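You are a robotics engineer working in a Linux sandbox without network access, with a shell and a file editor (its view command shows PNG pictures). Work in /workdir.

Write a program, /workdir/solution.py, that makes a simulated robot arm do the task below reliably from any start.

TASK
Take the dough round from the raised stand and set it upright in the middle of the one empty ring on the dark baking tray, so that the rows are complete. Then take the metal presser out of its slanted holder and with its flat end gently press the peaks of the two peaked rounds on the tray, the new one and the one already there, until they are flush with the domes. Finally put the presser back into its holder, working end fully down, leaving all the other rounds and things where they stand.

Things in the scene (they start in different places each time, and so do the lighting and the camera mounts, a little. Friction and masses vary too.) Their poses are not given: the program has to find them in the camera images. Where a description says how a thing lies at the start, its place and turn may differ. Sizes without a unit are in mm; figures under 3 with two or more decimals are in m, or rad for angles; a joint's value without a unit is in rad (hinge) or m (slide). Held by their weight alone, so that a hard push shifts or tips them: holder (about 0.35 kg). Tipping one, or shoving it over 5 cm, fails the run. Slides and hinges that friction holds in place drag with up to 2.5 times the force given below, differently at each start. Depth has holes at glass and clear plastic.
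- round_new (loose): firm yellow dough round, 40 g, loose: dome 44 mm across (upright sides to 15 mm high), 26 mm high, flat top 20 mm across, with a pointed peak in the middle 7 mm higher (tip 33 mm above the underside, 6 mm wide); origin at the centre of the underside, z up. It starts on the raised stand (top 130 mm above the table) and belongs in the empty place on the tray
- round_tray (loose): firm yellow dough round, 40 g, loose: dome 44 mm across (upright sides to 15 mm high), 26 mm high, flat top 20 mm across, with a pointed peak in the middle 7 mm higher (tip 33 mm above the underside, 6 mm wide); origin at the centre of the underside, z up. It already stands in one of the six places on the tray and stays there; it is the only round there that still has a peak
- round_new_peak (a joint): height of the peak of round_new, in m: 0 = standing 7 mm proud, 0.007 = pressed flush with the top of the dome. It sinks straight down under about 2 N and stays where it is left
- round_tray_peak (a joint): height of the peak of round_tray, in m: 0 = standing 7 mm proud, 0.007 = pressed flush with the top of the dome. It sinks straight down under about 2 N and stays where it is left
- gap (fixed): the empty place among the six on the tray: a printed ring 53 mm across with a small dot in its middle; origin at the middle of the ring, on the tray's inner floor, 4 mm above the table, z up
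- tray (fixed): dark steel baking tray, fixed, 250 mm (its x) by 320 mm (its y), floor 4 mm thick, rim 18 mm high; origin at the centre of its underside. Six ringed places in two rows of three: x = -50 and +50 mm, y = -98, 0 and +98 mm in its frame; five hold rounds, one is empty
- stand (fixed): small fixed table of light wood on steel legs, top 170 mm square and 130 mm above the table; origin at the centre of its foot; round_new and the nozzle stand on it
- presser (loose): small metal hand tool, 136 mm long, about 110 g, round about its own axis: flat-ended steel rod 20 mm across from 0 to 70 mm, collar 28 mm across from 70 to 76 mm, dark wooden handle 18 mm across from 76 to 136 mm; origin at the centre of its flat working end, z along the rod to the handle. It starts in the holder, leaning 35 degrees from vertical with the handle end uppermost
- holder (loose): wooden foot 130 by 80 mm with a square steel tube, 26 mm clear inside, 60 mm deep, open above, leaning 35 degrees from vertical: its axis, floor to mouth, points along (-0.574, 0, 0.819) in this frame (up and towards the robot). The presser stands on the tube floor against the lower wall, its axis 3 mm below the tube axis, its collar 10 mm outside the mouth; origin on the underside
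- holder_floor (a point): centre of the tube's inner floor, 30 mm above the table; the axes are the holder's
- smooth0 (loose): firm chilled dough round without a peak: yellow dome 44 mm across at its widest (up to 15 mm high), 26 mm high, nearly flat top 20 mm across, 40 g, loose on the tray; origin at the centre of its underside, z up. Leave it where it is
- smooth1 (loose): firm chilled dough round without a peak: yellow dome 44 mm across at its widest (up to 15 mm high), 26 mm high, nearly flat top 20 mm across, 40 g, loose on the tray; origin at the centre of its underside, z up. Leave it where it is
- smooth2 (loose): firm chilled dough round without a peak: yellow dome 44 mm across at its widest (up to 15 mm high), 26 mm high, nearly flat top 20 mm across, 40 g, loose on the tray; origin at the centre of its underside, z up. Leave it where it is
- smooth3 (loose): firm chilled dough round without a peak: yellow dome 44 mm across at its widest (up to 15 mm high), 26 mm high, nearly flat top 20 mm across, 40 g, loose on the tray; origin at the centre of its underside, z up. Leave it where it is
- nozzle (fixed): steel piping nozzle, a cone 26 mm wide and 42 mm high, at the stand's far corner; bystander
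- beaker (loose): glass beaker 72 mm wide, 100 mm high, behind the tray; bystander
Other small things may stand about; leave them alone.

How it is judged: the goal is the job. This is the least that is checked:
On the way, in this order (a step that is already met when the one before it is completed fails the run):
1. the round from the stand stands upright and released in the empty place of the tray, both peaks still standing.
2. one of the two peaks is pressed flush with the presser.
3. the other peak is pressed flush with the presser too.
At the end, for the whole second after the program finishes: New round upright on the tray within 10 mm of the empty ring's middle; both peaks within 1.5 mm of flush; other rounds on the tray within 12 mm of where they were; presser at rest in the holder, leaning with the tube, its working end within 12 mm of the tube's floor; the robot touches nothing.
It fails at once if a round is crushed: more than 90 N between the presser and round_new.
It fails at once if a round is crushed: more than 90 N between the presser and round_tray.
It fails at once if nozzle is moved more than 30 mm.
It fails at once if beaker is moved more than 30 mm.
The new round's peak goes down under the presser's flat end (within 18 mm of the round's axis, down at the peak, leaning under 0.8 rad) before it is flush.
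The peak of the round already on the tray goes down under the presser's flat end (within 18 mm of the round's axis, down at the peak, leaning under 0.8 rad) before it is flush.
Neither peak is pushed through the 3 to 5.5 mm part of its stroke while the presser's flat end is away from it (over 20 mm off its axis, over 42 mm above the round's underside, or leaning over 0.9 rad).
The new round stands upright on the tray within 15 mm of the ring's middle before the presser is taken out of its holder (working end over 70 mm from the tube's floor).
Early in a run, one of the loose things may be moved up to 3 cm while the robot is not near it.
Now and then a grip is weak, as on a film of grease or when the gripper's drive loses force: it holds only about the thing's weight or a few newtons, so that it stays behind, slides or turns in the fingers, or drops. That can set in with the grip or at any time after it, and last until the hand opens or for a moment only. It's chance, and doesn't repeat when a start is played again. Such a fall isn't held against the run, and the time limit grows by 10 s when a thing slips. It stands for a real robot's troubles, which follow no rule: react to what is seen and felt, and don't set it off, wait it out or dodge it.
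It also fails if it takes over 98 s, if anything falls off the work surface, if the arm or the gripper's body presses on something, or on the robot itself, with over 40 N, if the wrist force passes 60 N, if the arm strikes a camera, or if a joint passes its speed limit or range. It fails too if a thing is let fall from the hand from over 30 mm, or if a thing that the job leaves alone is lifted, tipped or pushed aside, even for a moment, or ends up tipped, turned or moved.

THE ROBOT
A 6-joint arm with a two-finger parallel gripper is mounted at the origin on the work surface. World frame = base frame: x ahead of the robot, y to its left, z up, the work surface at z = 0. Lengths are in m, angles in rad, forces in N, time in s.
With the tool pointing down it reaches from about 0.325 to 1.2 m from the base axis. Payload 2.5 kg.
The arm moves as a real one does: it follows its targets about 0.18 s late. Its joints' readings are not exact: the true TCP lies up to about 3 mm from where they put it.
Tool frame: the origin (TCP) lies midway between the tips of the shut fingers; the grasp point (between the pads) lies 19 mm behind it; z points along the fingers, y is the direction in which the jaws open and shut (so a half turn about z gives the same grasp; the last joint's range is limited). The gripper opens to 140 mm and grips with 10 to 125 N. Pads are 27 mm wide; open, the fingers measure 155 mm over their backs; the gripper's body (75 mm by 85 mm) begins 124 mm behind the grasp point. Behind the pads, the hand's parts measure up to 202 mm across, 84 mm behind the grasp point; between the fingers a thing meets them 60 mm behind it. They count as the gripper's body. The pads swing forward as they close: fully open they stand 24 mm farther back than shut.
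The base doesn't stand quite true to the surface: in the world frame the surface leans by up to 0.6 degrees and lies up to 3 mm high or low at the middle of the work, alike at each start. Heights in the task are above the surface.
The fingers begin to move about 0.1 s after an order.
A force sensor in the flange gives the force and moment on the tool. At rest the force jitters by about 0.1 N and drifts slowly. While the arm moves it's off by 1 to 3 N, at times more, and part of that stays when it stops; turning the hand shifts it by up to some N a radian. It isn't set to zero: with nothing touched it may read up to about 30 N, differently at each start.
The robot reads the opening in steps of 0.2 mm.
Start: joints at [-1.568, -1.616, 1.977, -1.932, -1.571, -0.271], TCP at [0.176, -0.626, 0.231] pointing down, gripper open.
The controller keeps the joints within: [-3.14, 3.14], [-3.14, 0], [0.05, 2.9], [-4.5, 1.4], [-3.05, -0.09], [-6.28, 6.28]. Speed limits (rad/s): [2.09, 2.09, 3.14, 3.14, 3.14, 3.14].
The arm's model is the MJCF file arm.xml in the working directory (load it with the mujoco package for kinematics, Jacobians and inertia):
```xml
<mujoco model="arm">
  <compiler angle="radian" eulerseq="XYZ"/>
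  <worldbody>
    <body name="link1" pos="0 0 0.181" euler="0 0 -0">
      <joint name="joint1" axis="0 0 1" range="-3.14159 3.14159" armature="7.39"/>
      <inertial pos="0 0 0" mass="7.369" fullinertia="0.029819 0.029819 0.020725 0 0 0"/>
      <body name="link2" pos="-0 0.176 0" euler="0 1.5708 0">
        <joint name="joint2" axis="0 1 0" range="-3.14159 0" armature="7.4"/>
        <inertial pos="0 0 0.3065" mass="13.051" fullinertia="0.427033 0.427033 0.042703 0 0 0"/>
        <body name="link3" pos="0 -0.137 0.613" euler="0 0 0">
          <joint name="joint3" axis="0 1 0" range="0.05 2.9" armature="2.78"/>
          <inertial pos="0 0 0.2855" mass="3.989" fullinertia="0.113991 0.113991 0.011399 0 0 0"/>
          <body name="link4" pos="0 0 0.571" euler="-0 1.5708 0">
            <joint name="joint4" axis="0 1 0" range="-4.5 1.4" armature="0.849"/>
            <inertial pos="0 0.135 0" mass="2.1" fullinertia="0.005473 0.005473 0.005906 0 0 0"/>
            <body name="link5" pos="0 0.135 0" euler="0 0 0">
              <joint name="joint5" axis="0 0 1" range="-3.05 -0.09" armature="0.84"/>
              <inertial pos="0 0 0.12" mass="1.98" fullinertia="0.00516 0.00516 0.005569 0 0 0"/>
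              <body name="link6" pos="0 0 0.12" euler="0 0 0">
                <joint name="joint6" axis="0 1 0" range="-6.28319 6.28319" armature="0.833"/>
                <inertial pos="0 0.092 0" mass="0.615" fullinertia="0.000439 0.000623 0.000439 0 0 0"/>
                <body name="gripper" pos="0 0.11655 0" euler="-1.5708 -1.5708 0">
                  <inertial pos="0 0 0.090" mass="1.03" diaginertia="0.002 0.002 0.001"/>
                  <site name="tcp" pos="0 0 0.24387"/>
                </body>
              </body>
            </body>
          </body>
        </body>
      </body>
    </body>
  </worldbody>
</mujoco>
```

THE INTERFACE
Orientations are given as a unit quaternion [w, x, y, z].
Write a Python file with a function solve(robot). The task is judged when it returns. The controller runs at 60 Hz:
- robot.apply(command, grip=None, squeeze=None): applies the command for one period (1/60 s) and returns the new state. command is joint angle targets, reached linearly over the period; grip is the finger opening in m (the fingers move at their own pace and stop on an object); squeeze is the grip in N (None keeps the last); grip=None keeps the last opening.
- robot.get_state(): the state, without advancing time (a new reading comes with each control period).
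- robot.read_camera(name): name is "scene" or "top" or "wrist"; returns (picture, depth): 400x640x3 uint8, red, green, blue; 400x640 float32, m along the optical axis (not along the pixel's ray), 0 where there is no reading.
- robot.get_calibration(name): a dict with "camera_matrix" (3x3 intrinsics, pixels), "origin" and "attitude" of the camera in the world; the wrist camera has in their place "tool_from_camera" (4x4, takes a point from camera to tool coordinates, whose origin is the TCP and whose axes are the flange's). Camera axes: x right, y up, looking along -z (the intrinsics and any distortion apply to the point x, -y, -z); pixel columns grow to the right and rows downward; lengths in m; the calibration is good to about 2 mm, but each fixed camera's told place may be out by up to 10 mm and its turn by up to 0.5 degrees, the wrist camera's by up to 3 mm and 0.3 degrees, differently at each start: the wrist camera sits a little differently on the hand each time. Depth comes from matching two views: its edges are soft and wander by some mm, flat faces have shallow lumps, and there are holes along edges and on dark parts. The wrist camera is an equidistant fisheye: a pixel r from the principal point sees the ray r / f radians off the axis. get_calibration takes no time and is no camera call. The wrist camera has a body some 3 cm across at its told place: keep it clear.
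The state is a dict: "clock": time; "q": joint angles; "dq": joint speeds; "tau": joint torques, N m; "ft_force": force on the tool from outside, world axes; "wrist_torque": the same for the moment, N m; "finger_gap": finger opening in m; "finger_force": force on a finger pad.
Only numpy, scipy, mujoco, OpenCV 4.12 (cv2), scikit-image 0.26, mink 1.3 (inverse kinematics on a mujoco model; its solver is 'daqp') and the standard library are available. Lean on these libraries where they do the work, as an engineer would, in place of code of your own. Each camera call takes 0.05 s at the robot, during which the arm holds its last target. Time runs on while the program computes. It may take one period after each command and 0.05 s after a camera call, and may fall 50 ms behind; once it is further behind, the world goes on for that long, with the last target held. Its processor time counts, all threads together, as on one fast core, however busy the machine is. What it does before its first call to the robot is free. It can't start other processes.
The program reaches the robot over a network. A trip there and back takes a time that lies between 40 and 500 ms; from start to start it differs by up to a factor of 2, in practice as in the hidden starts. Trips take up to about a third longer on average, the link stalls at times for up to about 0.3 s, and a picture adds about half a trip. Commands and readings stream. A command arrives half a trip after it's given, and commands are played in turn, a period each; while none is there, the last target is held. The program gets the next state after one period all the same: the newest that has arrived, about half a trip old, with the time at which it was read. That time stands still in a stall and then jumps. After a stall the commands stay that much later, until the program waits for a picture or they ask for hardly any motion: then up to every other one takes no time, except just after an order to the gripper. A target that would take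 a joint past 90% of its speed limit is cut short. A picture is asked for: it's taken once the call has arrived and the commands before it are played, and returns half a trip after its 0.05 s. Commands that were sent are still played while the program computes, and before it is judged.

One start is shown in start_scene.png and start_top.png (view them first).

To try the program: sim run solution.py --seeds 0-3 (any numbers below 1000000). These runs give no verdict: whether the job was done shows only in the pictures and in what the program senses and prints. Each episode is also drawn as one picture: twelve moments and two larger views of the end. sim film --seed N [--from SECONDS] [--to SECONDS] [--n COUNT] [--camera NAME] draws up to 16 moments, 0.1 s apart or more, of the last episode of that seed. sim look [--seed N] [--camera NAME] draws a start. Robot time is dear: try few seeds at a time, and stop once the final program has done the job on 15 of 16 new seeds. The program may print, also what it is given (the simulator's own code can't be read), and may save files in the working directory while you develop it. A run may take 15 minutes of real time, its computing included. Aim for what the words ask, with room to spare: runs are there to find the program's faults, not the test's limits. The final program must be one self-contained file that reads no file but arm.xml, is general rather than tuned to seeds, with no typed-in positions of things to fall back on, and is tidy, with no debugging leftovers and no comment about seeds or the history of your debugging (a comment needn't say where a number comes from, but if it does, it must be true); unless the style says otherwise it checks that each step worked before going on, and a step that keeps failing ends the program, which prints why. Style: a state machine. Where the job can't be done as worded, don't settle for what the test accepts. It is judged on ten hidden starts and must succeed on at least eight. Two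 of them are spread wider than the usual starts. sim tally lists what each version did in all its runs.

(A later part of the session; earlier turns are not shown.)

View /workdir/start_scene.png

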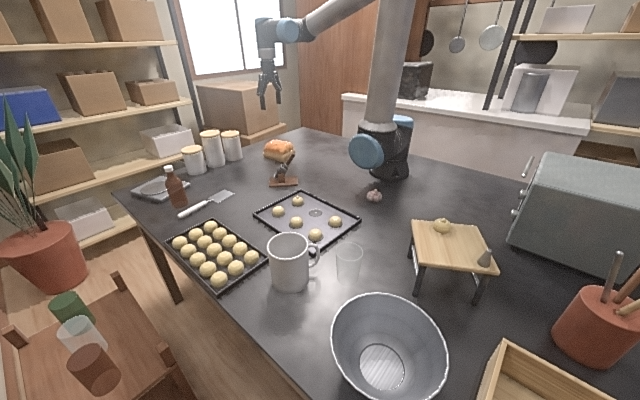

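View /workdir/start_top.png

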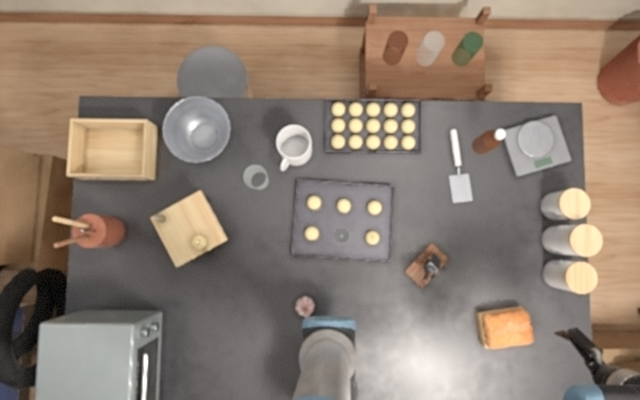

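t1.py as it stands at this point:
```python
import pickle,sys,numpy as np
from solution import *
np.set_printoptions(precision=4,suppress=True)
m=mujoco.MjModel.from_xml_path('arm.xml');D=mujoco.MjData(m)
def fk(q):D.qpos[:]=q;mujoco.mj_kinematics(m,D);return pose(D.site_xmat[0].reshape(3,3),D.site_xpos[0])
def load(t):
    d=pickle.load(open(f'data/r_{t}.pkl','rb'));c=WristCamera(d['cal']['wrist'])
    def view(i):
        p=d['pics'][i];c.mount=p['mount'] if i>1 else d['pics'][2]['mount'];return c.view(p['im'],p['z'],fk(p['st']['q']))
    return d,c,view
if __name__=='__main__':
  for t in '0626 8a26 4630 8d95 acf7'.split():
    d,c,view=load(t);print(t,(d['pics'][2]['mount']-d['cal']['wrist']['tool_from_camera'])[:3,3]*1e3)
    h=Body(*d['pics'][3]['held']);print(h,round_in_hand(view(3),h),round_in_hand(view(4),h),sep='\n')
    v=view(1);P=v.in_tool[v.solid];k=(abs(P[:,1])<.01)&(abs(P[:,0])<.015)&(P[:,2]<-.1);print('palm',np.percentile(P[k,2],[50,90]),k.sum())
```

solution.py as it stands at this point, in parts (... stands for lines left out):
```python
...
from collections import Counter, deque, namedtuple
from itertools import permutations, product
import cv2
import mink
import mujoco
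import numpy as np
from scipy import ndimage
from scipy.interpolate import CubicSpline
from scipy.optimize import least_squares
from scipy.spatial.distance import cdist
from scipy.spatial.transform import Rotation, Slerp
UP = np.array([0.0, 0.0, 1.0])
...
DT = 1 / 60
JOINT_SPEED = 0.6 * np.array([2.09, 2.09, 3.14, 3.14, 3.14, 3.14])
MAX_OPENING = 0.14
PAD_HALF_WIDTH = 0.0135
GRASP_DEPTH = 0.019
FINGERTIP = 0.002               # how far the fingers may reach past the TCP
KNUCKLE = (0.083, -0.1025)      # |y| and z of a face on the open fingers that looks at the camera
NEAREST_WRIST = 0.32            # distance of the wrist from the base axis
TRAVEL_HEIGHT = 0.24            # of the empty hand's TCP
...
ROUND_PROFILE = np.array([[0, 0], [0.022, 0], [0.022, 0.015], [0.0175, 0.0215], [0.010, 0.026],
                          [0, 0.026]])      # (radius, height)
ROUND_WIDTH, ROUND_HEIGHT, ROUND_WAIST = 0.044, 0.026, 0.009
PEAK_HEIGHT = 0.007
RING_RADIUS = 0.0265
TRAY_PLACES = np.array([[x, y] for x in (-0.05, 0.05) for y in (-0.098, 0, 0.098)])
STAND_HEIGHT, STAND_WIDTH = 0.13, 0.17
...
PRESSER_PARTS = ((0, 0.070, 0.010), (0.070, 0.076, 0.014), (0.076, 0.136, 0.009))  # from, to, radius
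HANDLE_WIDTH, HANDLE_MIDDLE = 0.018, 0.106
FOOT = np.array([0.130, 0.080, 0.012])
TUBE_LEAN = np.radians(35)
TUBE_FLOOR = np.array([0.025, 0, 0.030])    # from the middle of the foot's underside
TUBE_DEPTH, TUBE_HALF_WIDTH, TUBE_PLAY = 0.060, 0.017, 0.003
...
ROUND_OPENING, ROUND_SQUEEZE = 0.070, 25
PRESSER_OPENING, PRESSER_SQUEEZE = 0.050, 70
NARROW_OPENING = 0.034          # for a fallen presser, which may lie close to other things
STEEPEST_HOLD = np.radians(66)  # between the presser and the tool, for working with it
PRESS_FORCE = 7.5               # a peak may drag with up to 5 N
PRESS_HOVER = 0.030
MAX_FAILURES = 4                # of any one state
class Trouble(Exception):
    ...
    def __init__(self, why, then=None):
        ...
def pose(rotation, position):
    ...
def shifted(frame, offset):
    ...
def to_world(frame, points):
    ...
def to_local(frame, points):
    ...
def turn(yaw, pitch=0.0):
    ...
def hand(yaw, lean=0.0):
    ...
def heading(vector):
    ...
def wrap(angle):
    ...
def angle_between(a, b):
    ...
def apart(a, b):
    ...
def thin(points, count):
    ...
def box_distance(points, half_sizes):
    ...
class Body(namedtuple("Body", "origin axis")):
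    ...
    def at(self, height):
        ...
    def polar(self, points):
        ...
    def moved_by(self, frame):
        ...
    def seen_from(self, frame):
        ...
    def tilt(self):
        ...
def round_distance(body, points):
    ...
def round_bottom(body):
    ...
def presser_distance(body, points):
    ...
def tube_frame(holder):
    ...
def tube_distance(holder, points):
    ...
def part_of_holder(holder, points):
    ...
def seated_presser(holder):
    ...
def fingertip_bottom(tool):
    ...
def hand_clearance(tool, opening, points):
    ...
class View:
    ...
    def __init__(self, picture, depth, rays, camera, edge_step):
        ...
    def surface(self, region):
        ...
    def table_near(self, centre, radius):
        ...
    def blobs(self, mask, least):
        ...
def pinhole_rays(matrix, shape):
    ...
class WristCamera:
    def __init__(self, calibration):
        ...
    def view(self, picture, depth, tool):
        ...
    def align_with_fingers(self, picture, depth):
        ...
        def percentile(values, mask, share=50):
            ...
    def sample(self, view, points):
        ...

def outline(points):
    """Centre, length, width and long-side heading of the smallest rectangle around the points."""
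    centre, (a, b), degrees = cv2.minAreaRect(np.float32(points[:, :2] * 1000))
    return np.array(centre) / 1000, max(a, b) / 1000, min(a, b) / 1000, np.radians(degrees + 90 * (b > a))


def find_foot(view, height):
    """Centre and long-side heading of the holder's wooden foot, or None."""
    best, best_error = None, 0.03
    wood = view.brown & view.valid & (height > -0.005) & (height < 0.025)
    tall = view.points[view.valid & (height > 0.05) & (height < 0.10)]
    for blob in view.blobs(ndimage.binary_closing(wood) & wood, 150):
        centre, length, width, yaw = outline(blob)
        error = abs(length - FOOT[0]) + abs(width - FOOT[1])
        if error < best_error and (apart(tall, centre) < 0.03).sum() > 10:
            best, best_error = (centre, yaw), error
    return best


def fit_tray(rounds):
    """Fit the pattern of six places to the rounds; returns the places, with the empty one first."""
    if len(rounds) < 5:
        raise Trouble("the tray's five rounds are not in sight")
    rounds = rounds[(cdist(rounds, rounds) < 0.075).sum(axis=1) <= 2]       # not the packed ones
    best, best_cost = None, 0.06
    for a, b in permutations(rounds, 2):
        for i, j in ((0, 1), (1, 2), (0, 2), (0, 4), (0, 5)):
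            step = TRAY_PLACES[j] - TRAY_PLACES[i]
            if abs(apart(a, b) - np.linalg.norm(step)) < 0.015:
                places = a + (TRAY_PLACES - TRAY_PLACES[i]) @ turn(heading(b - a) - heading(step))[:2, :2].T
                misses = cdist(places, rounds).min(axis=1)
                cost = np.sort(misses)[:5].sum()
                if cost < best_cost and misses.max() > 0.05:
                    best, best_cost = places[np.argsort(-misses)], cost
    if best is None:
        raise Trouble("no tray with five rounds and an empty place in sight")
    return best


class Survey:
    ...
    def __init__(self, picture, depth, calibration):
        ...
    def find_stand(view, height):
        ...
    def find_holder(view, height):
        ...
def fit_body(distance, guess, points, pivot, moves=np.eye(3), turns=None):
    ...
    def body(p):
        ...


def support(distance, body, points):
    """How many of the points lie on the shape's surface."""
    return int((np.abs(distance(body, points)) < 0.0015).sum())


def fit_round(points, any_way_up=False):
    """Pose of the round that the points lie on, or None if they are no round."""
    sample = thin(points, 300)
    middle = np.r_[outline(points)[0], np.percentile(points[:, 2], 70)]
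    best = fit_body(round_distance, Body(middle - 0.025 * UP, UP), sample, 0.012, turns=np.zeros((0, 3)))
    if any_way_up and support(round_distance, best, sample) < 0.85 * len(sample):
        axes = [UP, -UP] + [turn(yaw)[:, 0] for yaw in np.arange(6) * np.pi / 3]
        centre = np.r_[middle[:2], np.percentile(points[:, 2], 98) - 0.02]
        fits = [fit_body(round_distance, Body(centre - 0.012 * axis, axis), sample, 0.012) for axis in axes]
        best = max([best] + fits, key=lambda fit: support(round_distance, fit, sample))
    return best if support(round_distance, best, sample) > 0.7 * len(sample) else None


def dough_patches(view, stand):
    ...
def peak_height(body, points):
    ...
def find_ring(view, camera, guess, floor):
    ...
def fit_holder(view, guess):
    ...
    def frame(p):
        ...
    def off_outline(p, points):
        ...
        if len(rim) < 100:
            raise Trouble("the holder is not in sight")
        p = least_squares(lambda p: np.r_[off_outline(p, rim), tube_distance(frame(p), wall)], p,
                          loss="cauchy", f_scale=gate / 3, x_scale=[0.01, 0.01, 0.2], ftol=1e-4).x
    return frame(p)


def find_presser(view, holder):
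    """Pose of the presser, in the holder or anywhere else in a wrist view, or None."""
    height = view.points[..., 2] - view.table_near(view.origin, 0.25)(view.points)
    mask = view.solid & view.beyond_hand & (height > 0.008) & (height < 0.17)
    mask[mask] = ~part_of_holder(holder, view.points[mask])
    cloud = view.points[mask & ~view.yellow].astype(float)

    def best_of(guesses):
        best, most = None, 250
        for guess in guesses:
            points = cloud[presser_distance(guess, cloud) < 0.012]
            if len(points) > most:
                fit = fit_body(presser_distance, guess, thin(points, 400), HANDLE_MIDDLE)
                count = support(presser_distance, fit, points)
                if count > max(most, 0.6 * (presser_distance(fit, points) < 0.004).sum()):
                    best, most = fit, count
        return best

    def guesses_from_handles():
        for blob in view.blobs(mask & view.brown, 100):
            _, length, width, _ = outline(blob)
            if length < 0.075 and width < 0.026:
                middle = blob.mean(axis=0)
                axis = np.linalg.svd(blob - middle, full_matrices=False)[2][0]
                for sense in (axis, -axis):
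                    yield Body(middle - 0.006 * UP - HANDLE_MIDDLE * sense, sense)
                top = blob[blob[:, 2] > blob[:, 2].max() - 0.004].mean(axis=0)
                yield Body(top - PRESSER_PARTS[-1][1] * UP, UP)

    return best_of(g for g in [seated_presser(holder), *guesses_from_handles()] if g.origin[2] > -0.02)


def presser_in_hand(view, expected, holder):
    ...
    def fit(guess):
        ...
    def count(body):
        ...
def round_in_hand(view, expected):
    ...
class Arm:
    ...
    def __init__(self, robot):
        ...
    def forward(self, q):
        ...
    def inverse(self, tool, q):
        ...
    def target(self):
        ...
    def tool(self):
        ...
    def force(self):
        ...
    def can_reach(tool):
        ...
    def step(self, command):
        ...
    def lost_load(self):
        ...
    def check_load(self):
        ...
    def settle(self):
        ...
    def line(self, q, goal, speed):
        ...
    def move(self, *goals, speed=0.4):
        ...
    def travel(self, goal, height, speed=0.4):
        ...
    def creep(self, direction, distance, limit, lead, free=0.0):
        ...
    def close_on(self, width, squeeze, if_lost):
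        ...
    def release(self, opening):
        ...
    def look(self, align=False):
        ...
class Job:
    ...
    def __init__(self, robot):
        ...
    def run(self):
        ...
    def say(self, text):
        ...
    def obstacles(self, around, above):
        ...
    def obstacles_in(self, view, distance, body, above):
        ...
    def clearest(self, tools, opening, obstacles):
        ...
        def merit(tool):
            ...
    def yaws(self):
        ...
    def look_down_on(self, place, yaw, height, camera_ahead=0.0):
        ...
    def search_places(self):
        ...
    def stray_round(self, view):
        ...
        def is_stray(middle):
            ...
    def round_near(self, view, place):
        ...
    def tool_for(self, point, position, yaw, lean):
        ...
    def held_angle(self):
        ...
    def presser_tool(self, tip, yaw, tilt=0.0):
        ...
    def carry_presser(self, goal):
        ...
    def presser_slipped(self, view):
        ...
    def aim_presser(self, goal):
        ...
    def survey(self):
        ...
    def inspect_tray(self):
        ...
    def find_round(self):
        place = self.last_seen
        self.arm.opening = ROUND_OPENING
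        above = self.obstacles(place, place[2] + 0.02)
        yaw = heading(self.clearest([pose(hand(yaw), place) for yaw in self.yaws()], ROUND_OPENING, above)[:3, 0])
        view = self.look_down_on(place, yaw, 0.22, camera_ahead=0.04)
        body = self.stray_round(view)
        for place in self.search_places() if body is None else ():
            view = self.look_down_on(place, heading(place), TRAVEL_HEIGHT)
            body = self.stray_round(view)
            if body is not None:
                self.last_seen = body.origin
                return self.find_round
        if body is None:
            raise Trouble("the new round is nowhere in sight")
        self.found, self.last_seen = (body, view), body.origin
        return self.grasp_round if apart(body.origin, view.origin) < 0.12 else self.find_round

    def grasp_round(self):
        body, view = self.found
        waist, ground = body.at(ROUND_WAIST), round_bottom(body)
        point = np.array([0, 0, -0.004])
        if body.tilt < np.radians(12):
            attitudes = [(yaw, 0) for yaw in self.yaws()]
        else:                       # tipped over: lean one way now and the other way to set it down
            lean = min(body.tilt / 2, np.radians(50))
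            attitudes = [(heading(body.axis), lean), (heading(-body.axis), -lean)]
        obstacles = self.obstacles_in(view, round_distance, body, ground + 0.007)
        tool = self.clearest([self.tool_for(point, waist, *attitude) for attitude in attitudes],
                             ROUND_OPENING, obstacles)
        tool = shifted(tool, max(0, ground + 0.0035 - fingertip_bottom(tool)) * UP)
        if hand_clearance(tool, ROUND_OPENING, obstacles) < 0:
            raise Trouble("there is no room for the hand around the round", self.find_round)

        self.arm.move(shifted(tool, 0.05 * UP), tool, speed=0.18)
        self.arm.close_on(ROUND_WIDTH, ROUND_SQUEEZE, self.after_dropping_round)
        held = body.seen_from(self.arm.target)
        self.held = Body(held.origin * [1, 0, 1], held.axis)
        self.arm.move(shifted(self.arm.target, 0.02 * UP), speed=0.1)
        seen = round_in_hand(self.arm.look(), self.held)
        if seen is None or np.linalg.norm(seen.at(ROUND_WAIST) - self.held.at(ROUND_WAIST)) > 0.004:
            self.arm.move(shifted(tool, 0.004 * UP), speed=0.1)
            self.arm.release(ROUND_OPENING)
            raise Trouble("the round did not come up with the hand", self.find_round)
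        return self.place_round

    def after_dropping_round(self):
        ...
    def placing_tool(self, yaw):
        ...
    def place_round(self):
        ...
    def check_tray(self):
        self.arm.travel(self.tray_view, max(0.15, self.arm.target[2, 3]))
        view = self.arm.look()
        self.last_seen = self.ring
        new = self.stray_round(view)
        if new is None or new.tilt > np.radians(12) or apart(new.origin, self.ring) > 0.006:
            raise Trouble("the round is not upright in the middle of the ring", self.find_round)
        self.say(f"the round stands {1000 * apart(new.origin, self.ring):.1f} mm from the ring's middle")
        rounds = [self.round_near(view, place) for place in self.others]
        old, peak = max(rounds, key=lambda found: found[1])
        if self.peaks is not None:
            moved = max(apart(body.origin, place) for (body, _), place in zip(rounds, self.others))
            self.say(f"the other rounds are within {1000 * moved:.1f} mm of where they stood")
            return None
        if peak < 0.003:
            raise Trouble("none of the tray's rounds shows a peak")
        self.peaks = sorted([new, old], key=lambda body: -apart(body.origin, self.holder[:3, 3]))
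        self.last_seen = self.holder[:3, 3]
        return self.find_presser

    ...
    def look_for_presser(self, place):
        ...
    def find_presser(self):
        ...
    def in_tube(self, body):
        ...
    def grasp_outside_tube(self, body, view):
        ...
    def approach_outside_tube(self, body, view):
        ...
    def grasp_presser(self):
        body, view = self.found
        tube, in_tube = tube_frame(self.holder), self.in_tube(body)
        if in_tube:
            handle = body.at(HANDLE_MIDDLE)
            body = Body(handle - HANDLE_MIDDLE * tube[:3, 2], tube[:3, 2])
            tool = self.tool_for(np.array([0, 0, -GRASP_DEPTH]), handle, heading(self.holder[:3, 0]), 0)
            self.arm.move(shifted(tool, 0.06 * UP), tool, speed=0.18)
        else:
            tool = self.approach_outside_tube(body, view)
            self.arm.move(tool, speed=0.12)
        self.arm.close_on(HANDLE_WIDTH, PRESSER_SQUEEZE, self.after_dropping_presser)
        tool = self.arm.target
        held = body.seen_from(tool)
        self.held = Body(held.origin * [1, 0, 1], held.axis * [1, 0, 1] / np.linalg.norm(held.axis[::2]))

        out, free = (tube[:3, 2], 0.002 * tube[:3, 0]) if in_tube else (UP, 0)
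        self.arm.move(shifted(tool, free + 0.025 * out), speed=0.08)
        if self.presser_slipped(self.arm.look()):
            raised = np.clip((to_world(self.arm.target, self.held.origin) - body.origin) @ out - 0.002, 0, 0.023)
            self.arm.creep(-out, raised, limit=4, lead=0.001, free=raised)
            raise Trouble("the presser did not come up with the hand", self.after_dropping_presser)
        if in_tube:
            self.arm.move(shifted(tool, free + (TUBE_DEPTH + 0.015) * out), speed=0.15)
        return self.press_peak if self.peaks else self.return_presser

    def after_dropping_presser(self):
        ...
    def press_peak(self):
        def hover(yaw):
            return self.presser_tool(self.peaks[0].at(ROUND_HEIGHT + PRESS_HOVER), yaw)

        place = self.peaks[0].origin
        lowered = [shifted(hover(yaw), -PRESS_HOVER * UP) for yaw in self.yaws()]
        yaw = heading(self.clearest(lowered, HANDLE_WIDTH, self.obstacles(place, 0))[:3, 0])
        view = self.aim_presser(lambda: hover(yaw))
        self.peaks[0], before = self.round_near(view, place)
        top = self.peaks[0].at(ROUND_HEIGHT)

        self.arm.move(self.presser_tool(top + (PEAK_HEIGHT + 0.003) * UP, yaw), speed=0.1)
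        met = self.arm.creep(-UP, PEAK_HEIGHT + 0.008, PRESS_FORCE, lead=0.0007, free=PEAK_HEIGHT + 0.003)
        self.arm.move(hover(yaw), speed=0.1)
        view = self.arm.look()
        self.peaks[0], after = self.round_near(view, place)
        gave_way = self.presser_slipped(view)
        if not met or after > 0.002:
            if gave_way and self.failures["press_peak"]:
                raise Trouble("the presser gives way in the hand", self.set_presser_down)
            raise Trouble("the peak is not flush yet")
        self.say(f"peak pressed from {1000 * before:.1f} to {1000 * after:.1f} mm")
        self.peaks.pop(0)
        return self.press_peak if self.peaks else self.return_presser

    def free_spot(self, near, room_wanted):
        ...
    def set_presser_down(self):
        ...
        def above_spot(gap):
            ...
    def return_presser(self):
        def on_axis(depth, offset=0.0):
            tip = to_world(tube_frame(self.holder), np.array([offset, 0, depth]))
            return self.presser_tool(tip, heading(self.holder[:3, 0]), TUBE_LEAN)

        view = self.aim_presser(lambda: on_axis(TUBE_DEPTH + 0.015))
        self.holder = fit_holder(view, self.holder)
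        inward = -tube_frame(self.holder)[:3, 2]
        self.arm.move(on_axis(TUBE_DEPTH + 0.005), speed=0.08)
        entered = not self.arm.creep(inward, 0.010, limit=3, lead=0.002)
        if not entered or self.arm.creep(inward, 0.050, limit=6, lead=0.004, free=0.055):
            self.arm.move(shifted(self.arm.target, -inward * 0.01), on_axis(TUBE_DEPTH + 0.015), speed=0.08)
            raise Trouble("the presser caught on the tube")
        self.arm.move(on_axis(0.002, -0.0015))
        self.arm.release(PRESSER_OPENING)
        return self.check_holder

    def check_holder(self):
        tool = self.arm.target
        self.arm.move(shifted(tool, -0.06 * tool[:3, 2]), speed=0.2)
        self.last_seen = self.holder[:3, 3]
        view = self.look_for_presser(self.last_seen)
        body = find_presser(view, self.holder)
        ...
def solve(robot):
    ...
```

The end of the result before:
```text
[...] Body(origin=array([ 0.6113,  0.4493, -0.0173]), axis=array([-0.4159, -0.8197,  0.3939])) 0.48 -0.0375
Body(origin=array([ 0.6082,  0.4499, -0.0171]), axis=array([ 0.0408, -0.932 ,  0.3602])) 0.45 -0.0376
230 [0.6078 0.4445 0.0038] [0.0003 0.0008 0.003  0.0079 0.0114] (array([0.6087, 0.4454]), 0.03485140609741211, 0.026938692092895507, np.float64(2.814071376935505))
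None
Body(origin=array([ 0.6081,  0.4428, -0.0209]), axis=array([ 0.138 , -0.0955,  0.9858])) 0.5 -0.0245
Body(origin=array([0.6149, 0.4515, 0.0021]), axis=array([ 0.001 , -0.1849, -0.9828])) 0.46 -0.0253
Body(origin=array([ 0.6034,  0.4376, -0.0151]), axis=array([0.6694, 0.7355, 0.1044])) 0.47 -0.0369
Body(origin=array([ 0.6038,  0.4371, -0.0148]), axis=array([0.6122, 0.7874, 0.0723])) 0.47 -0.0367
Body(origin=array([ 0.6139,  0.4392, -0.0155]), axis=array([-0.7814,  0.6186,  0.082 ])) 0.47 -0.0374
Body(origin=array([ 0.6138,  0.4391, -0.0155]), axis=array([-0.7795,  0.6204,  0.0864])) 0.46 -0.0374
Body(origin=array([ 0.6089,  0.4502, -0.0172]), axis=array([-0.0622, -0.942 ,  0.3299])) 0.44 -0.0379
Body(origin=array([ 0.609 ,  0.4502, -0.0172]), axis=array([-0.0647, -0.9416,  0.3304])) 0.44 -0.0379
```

```bash
cd /workdir; python - <<'E'
s=open('solution.py').read()
def rep(a,b):
    global s
    assert s.count(a)==1,a
    s=s.replace(a,b)
rep("axes = [UP, -UP] + [turn(yaw)[:, 0] for yaw in np.arange(6) * np.pi / 3]","axes = [turn(yaw, np.pi / 4)[:, 2] for yaw in np.arange(6) * np.pi / 3]")
s=s.replace("any_way_up","maybe_tilted")
rep("    return best if support(round_distance, best, sample) > 0.7 * len(sample) else None","    fits_well = support(round_distance, best, sample) > 0.7 * len(sample)\n    return best if fits_well and round_bottom(best) > -0.012 else None")
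rep("the new round is nowhere in sight","the new round is out of sight or has turned over")
rep("# tipped over: lean","# tilted: lean")
open('solution.py','w').write(s)
E
cat > cap2.py <<'E'
import pickle,os
def solve(robot):
    t=os.urandom(3).hex();print(t)
    pickle.dump(robot.read_camera('top')+(robot.get_calibration('top'),),open(f'/workdir/data/s_{t}.pkl','wb'))
E
sim run cap2.py --seeds 100-139 > cap2.txt; tail -1 cap2.txt; cat > t6.py <<'E'
import re
from t1 import *
I=[]
for seed,t in re.findall(r'seed (\d+): ran.*\n.*\n.*\n\s+(\w+)',open('cap2.txt').read()):
    im,z,c=pickle.load(open(f'data/s_{t}.pkl','rb'));v=im[...,::-1].copy()
    try:
        s=Survey(im,z,c);T=pose(Rotation.from_quat(c['attitude'],scalar_first=True).as_matrix(),c['origin']);K=c['camera_matrix']
        def px(p):
            x,y,w=to_local(T,np.array(p,float));return int(K[0,2]+K[0,0]*x/-w),int(K[1,2]-K[1,1]*y/-w)
        cv2.circle(v,px([*s.places[0],0]),6,(0,0,255),1);cv2.circle(v,px(s.new_round+.02*UP),9,(255,0,0),1);cv2.arrowedLine(v,px(s.holder[:3,3]),px(to_world(s.holder,np.array([.1,0,0]))),(0,255,0),1)
        m=s.places.mean(0);h=s.holder[:2,3]
        print(seed,m,s.new_round[:2],h,f"r_h {np.hypot(*h):.2f} relyaw {np.degrees(wrap(heading(s.holder[:,0])-heading(h))):.0f} ring-stand {apart(s.places[0],s.stand):.2f} r_round {np.hypot(*s.new_round[:2]):.2f}")
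    except Exception as e:print(seed,'FAIL',repr(e))
    v=v[125:325,130:530].copy();cv2.putText(v,seed,(3,14),0,.5,(0,255,255));I.append(v)
cv2.imwrite('m.png',np.vstack([np.hstack(I[k:k+5]) for k in range(0,40,5)]))
E
python t6.py
```

View /workdir/m.png

```text
40 run
100 [ 0.4694 -0.01  ] [0.5969 0.2915] [ 0.531  -0.3948] r_h 0.66 relyaw 2 ring-stand 0.37 r_round 0.66
101 [0.5542 0.0908] [0.4654 0.3559] [ 0.5022 -0.3622] r_h 0.62 relyaw -8 ring-stand 0.38 r_round 0.59
102 [ 0.4759 -0.0391] [0.6184 0.3482] [ 0.4688 -0.3654] r_h 0.59 relyaw -11 ring-stand 0.47 r_round 0.71
103 [ 0.4548 -0.0586] [0.3903 0.3485] [ 0.503  -0.4563] r_h 0.68 relyaw 18 ring-stand 0.36 r_round 0.52
104 [ 0.5105 -0.0622] [0.4273 0.3592] [ 0.5518 -0.3467] r_h 0.65 relyaw -38 ring-stand 0.41 r_round 0.56
105 [0.4781 0.0511] [0.5413 0.3641] [ 0.455  -0.2366] r_h 0.51 relyaw -5 ring-stand 0.30 r_round 0.65
106 [ 0.5902 -0.119 ] [0.5053 0.275 ] [ 0.5237 -0.4416] r_h 0.69 relyaw 0 ring-stand 0.40 r_round 0.58
107 [ 0.5008 -0.1258] [0.5541 0.3046] [ 0.4463 -0.4148] r_h 0.61 relyaw -6 ring-stand 0.47 r_round 0.63
108 FAIL Trouble('no holder in sight')
109 [ 0.586  -0.0881] [0.4304 0.2743] [ 0.5389 -0.3286] r_h 0.63 relyaw 18 ring-stand 0.29 r_round 0.51
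110 [ 0.5656 -0.1005] [0.3733 0.2162] [ 0.4635 -0.451 ] r_h 0.65 relyaw 31 ring-stand 0.48 r_round 0.43
111 [ 0.536  -0.1024] [0.3946 0.345 ] [ 0.4658 -0.3714] r_h 0.60 relyaw 21 ring-stand 0.45 r_round 0.52
112 [0.4757 0.0379] [0.5222 0.4674] [ 0.5421 -0.3167] r_h 0.63 relyaw 10 ring-stand 0.32 r_round 0.70
113 [ 0.5197 -0.0409] [0.4955 0.2154] [ 0.5652 -0.4009] r_h 0.69 relyaw -8 ring-stand 0.29 r_round 0.54
114 [0.5438 0.0667] [0.468  0.3194] [ 0.5162 -0.35  ] r_h 0.62 relyaw 29 ring-stand 0.28 r_round 0.57
115 [ 0.4627 -0.0269] [0.5234 0.3791] [ 0.5949 -0.272 ] r_h 0.65 relyaw 11 ring-stand 0.35 r_round 0.65
116 [ 0.5831 -0.0213] [0.4844 0.2761] [ 0.4    -0.3233] r_h 0.51 relyaw -24 ring-stand 0.21 r_round 0.56
117 [0.5187 0.0491] [0.4707 0.3205] [ 0.4422 -0.2838] r_h 0.53 relyaw -21 ring-stand 0.31 r_round 0.57
118 [0.5786 0.0845] [0.4717 0.445 ] [ 0.5233 -0.2603] r_h 0.58 relyaw 2 ring-stand 0.43 r_round 0.65
119 [ 0.5862 -0.0797] [0.486  0.2607] [ 0.4712 -0.3524] r_h 0.59 relyaw -13 ring-stand 0.38 r_round 0.55
120 [0.5371 0.023 ] [0.5426 0.4077] [ 0.5261 -0.3508] r_h 0.63 relyaw 15 ring-stand 0.41 r_round 0.68
121 [ 0.5671 -0.0943] [0.5063 0.2473] [ 0.4534 -0.4004] r_h 0.60 relyaw -6 ring-stand 0.43 r_round 0.56
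122 [0.4791 0.0664] [0.4244 0.3292] [ 0.3754 -0.2455] r_h 0.45 relyaw 6 ring-stand 0.22 r_round 0.54
123 [ 0.4898 -0.0375] [0.6378 0.2177] [ 0.598  -0.3377] r_h 0.69 relyaw -28 ring-stand 0.19 r_round 0.67
124 [0.6109 0.0425] [0.3969 0.2343] [ 0.471  -0.2655] r_h 0.54 relyaw -2 ring-stand 0.37 r_round 0.46
125 [ 0.5112 -0.1067] [0.5195 0.2478] [ 0.4459 -0.3779] r_h 0.58 relyaw -4 ring-stand 0.31 r_round 0.58
126 [0.4943 0.0459] [0.4218 0.3188] [ 0.5233 -0.2485] r_h 0.58 relyaw 24 ring-stand 0.27 r_round 0.53
127 [ 0.4932 -0.0148] [0.5423 0.2933] [ 0.4468 -0.3058] r_h 0.54 relyaw 9 ring-stand 0.25 r_round 0.62
128 [0.5006 0.0215] [0.4208 0.3824] [ 0.4236 -0.3999] r_h 0.58 relyaw -11 ring-stand 0.28 r_round 0.57
129 [0.531  0.0363] [0.33   0.3785] [ 0.5849 -0.2656] r_h 0.64 relyaw -22 ring-stand 0.41 r_round 0.50
130 [ 0.439  -0.0114] [0.5508 0.2643] [ 0.4793 -0.4187] r_h 0.64 relyaw 4 ring-stand 0.30 r_round 0.61
131 [0.5297 0.1048] [0.3528 0.4021] [ 0.4744 -0.2157] r_h 0.52 relyaw -21 ring-stand 0.47 r_round 0.53
132 [ 0.6091 -0.0288] [0.5462 0.3089] [ 0.481  -0.3134] r_h 0.57 relyaw 2 ring-stand 0.38 r_round 0.63
133 [ 0.5126 -0.0707] [0.3818 0.2884] [ 0.5371 -0.3954] r_h 0.67 relyaw 1 ring-stand 0.35 r_round 0.48
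134 [ 0.4946 -0.0555] [0.4099 0.3974] [0.5254 0.707 ] r_h 0.88 relyaw -11 ring-stand 0.35 r_round 0.57
135 [0.5382 0.0653] [0.4995 0.4043] [ 0.5373 -0.2299] r_h 0.58 relyaw 14 ring-stand 0.42 r_round 0.64
136 [ 0.6042 -0.0561] [0.4158 0.3077] [ 0.4465 -0.4199] r_h 0.61 relyaw -8 ring-stand 0.34 r_round 0.52
137 [0.5125 0.069 ] [0.4695 0.3734] [ 0.4467 -0.2694] r_h 0.52 relyaw 29 ring-stand 0.20 r_round 0.60
138 [ 0.5872 -0.0483] [0.4017 0.2073] [ 0.4456 -0.3253] r_h 0.55 relyaw 21 ring-stand 0.26 r_round 0.45
139 [0.5773 0.0113] [0.4884 0.343 ] [ 0.6222 -0.243 ] r_h 0.67 relyaw -2 ring-stand 0.33 r_round 0.60
```

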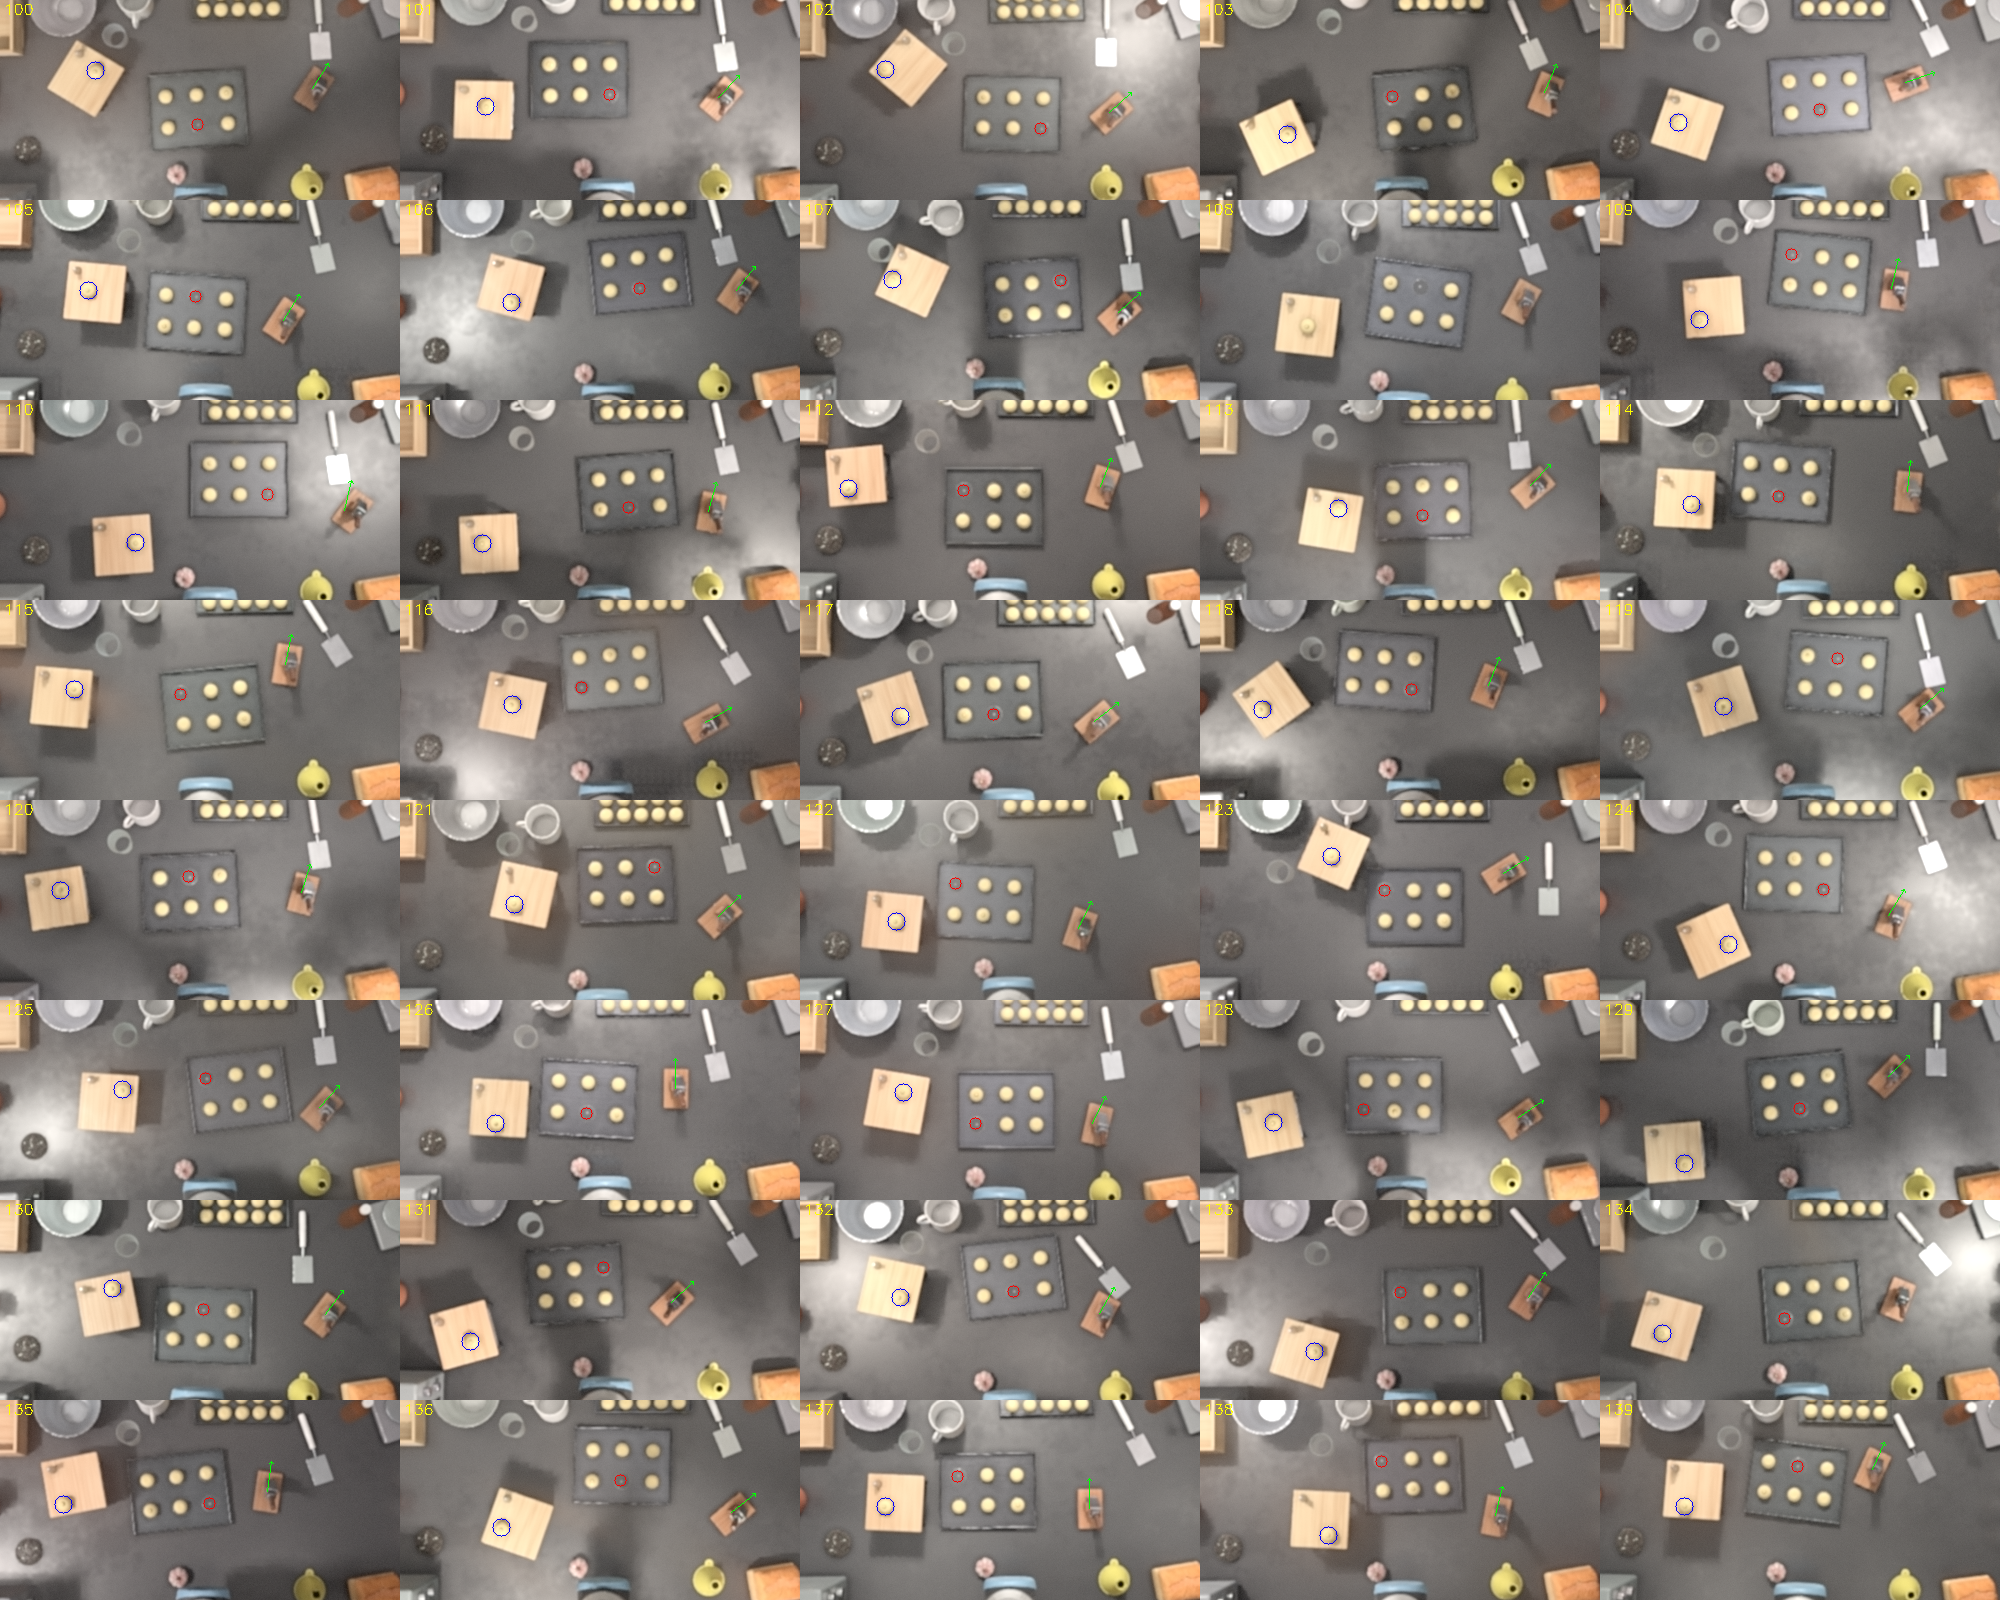

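```bash
cd /workdir; python - <<'E'
s=open('solution.py').read()
def rep(a,b):
    global s
    assert s.count(a)==1,a
    s=s.replace(a,b)
a=s.index("def find_foot(");b=s.index("def fit_tray(")
s=s[:a]+'''def find_foot(view, height):
    """Centre and long-side heading of the wooden foot around the holder's tube, or None."""
    best, best_error = None, 0.045
    wood = view.points[ndimage.binary_opening(view.brown & view.valid & (height > -0.005) & (height < 0.03))]
    for tube in view.blobs(ndimage.binary_opening(view.valid & (height > 0.04) & (height < 0.10)), 40):
        middle, length, _, _ = outline(tube)
        foot = wood[apart(wood, middle) < 0.095]
        if length < 0.11 and len(foot) > 100:
            centre, length, width, yaw = outline(foot)
            error = abs(length - FOOT[0]) + abs(width - FOOT[1]) + max(0, apart(centre, middle) - 0.02)
            if error < best_error:
                best, best_error = (centre, yaw), error
    return best


'''+s[b:]
rep('''            tool = self.tool_for(np.array([0, 0, -GRASP_DEPTH]), handle, heading(self.holder[:3, 0]), 0)
''','''            upright, leaning = (self.tool_for(np.array([0, 0, -GRASP_DEPTH]), handle, heading(self.holder[:3, 0]), lean)
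                                for lean in np.radians([0, 15]))
            tool = upright if self.arm.can_reach(shifted(upright, 0.1 * tube[:3, 2])) else leaning
''')
open('solution.py','w').write(s)
E
cat > t7.py <<'E'
from t1 import *
import solution,glob,inspect
src=inspect.getsource(solution.find_foot).replace("if error < best_error:","E.append(round(float(error)*1e3))\n            if error < best_error:")
E=[];solution.E=E;exec(src,solution.__dict__)
for f in glob.glob('data/s_*'):
    E.clear();s=Survey(*pickle.load(open(f,'rb')));print(sorted(E)[:2],end=' ')
print()
for f in glob.glob('data/r_*'):
    d,c,view=load(f[7:11])
    for i,p in enumerate(d['pics']):
        if p['state'] in('find_presser','check_holder','return_presser'):
            E.clear();v=view(i)
            if apart(v.origin,p['holder'][:3,3])>.12:continue
            H=fit_holder(v,p['holder']);H2=fit_holder(v,shifted(p['holder'],[.025,-.025,0]));print(p['state'][0],sorted(E)[:1],f"{apart(H[:3,3],p['holder'][:3,3])*1e3:.1f}/{np.degrees(wrap(heading(H[:,0])-heading(p['holder'][:,0]))):.1f}/{apart(H[:3,3],H2[:3,3])*1e3:.1f}",end=' | ')
    print()
E
python t7.py; python t6.py | egrep '^(108|134)|FAIL'
```

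```text
[6, 16] [8, 15] [18] [19, 22] [11, 24] [12, 50] [28, 41] [18, 30] [24] [11, 34] [10, 14] [16, 59] [8, 51] [18, 100] [2, 38] [7, 8] [5, 88] [6, 14] [13, 78] [12, 13] [14, 67] [21, 100] [21, 55] [40, 49] [7, 25] [25, 58] [8, 33] [12, 116] [12, 24] [6, 30] [3, 48] [7, 15] [6, 65] [12, 68] [10, 18] [10, 62] [10, 67] [12, 21] [13, 18] [22, 78] 
f [4] 4.7/4.7/0.0 | 
f [9] 3.8/0.5/0.0 | r [8] 0.8/0.1/0.0 | c [8] 0.3/0.0/0.0 | 
f [2] 1.4/0.1/0.0 | r [3] 0.3/0.4/0.0 | r [4] 0.4/0.4/0.1 | c [2] 0.3/-0.3/0.0 | 
f [6] 4.3/5.1/0.0 | r [4] 0.5/0.1/0.0 | c [2] 0.8/-0.5/0.0 | 
f [10] 6.5/-0.8/0.0 | r [10] 0.3/-0.1/0.0 | c [10] 0.3/-0.3/0.0 | 
f [3] 4.7/4.7/0.0 | r [3] 0.4/-0.3/0.0 | c [3] 0.5/0.1/0.0 | 

f [2] 5.5/4.3/0.0 | 
f [12] 3.3/6.2/0.1 | r [12] 0.1/0.0/0.0 | c [9] 0.2/-0.4/0.0 | 
f [5] 5.2/0.2/0.0 | f [7] 0.2/-0.4/0.1 | f [7] 0.9/-0.7/0.0 | f [10] 0.6/0.2/0.0 | r [4] 0.7/0.5/0.1 | c [7] 0.7/-0.2/0.0 | 
f [5] 3.4/5.0/0.0 | r [3] 0.2/0.1/0.0 | c [4] 0.2/-0.0/0.0 | 
f [8] 3.2/-1.2/0.0 | r [6] 0.6/0.3/0.1 | c [8] 0.3/0.4/0.1 | 
f [5] 4.7/4.9/0.1 | r [4] 0.5/-0.1/0.0 | c [2] 0.1/-0.6/0.0 | 
f [9] 3.5/-1.3/0.1 | r [9] 0.5/0.3/0.0 | c [11] 0.4/-0.1/0.0 | 
f [4] 4.2/-1.0/0.0 | f [7] 0.2/0.4/0.0 | 
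f [12] 3.5/5.9/0.0 | r [9] 0.2/0.1/0.0 | c [9] 1.6/-0.4/0.0 | 
f [6] 4.7/4.6/0.0 | r [4] 0.4/0.2/0.0 | c [2] 0.2/-0.6/0.0 | 
f [4] 2.5/-0.0/0.0 | r [5] 0.3/0.4/0.0 | c [3] 0.4/-0.2/0.0 | 
f [9] 3.6/-0.0/0.1 | r [8] 0.1/-0.4/0.0 | c [8] 0.1/-0.1/0.0 | 
f [5] 5.7/-0.4/0.0 | r [5] 0.4/-0.1/0.0 | c [7] 0.3/-0.1/0.0 | 
f [2] 6.2/-0.3/0.0 | r [1] 0.4/0.1/0.0 | c [1] 0.1/0.1/0.0 | 
108 [ 0.5219 -0.0478] [0.4434 0.2778] [ 0.5353 -0.3752] r_h 0.65 relyaw 3 ring-stand 0.36 r_round 0.52
134 [ 0.4946 -0.0555] [0.4099 0.3974] [ 0.5003 -0.3079] r_h 0.59 relyaw 25 ring-stand 0.35 r_round 0.57
```

```bash
cd /workdir; cat > t8.py <<'E'
from t1 import *
import solution,glob,inspect
src=inspect.getsource(solution.find_foot).replace("if error < best_error:","t=view.points[(height>.04)&(apart(view.points,centre)<.1)];E.append((round(float(error)*1e3),centre.round(2).tolist(),round(length*1e3),round(width*1e3),len(foot),len(t),round(float(np.median(foot[:,2]))*1e3),round(outline(t)[2]*1e3)))\n            if error < best_error:")
E=[];solution.E=E;exec(src,solution.__dict__)
for f in glob.glob('data/s_*'):
    E.clear();s=Survey(*pickle.load(open(f,'rb')));print(sorted(E)[:2])
E
python t8.py
```

```text
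[(6, [0.51, 0.7], 125, 81, 280, 1264, 6, 102), (16, [0.45, -0.4], 138, 88, 739, 240, 9, 46)]
[(8, [0.53, -0.35], 134, 76, 476, 309, 12, 54), (15, [0.52, 0.69], 125, 71, 236, 1283, 6, 112)]
[(18, [0.48, -0.42], 139, 89, 665, 301, 10, 46)]
[(19, [0.54, -0.32], 141, 88, 664, 358, 12, 55), (22, [0.52, 0.71], 122, 68, 225, 1364, 9, 109)]
[(11, [0.44, -0.28], 134, 73, 465, 296, 12, 45), (24, [0.52, 0.71], 123, 68, 292, 1265, 5, 105)]
[(12, [0.52, -0.25], 138, 85, 578, 364, 11, 52), (50, [0.5, 0.69], 108, 53, 202, 1256, 8, 111)]
[(28, [0.46, -0.45], 125, 64, 446, 291, 11, 51), (41, [0.49, 0.69], 111, 59, 264, 1303, 6, 108)]
[(18, [0.5, -0.46], 142, 85, 713, 339, 11, 52), (30, [0.5, 0.73], 122, 98, 324, 1289, 7, 108)]
[(24, [0.54, -0.4], 143, 92, 729, 319, 11, 53)]
[(11, [0.59, -0.27], 139, 82, 595, 300, 10, 51), (34, [0.51, 0.69], 117, 59, 250, 1300, 7, 106)]
[(10, [0.51, 0.7], 131, 72, 277, 1196, 5, 98), (14, [0.47, -0.22], 136, 88, 711, 286, 11, 48)]
[(16, [0.6, -0.34], 138, 88, 744, 222, 10, 38), (59, [0.5, 0.7], 107, 44, 238, 1243, 6, 106)]
[(8, [0.54, -0.33], 130, 72, 488, 299, 12, 54), (51, [0.5, 0.67], 105, 54, 276, 1296, 7, 108)]
[(18, [0.52, -0.26], 139, 89, 660, 316, 10, 48), (100, [0.52, 0.68], 88, 28, 138, 1266, 6, 105)]
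[(2, [0.55, -0.35], 132, 80, 553, 244, 11, 49), (38, [0.48, 0.7], 112, 60, 252, 1271, 5, 103)]
[(7, [0.47, -0.37], 134, 77, 580, 369, 12, 57), (8, [0.49, 0.69], 127, 79, 258, 1246, 7, 104)]
[(5, [0.45, -0.38], 128, 77, 530, 342, 12, 54), (88, [0.5, 0.68], 90, 32, 152, 1291, 8, 104)]
[(6, [0.52, 0.7], 131, 78, 275, 1230, 6, 106), (14, [0.45, -0.41], 136, 87, 661, 279, 11, 46)]
[(13, [0.45, -0.24], 136, 87, 631, 352, 11, 53), (78, [0.51, 0.7], 98, 34, 174, 1317, 10, 108)]
[(12, [0.5, -0.36], 123, 75, 511, 317, 11, 50), (13, [0.52, 0.7], 127, 72, 258, 1294, 7, 106)]
[(14, [0.56, -0.4], 121, 74, 448, 230, 12, 45), (67, [0.51, 0.69], 104, 39, 175, 1292, 9, 104)]
[(21, [0.48, -0.31], 139, 91, 625, 346, 9, 53), (100, [0.5, 0.68], 84, 27, 104, 1336, 15, 107)]
[(21, [0.45, -0.33], 139, 92, 656, 320, 11, 49), (55, [0.49, 0.68], 106, 49, 204, 1246, 9, 105)]
[(40, [0.5, -0.31], 128, 54, 398, 298, 12, 47), (49, [0.51, 0.68], 109, 51, 255, 1373, 4, 104)]
[(7, [0.54, 0.7], 125, 79, 281, 1286, 4, 109), (25, [0.47, -0.26], 122, 63, 398, 352, 13, 49)]
[(25, [0.54, -0.38], 120, 65, 377, 327, 12, 47), (58, [0.51, 0.68], 106, 46, 210, 1335, 7, 108)]
[(8, [0.47, -0.37], 127, 75, 456, 312, 11, 49), (33, [0.52, 0.7], 116, 60, 250, 1322, 7, 115)]
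[(12, [0.52, -0.44], 137, 85, 617, 305, 10, 54), (116, [0.51, 0.67], 75, 20, 101, 1264, 13, 105)]
[(12, [0.45, -0.31], 140, 81, 568, 354, 12, 50), (24, [0.53, 0.71], 126, 65, 267, 1286, 6, 106)]
[(6, [0.53, -0.39], 132, 75, 558, 289, 10, 45), (30, [0.52, 0.68], 122, 59, 250, 1249, 9, 104)]
[(3, [0.47, -0.35], 133, 80, 584, 366, 11, 54), (48, [0.49, 0.7], 110, 52, 201, 1312, 11, 103)]
[(7, [0.51, 0.71], 128, 77, 301, 1201, 6, 98), (15, [0.42, -0.4], 139, 86, 672, 250, 13, 48)]
[(6, [0.4, -0.32], 133, 82, 588, 295, 11, 47), (65, [0.51, 0.7], 104, 41, 196, 1368, 9, 111)]
[(12, [0.59, -0.27], 138, 85, 735, 247, 11, 45), (68, [0.49, 0.68], 100, 42, 191, 1255, 10, 99)]
[(10, [0.52, 0.72], 131, 72, 233, 1328, 9, 107), (18, [0.45, -0.42], 141, 88, 727, 300, 9, 48)]
[(10, [0.52, -0.35], 137, 83, 559, 333, 12, 50), (62, [0.49, 0.67], 101, 47, 196, 1295, 10, 105)]
[(10, [0.38, -0.24], 138, 78, 514, 341, 11, 50), (67, [0.5, 0.68], 103, 39, 163, 1264, 10, 111)]
[(12, [0.45, -0.27], 137, 85, 605, 349, 11, 48), (21, [0.51, 0.71], 126, 67, 263, 1174, 5, 110)]
[(13, [0.62, -0.24], 137, 86, 607, 313, 9, 48), (18, [0.52, 0.69], 119, 78, 264, 1288, 7, 106)]
[(22, [0.54, -0.23], 141, 91, 697, 266, 8, 43), (78, [0.5, 0.67], 96, 36, 193, 1288, 8, 103)]
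```

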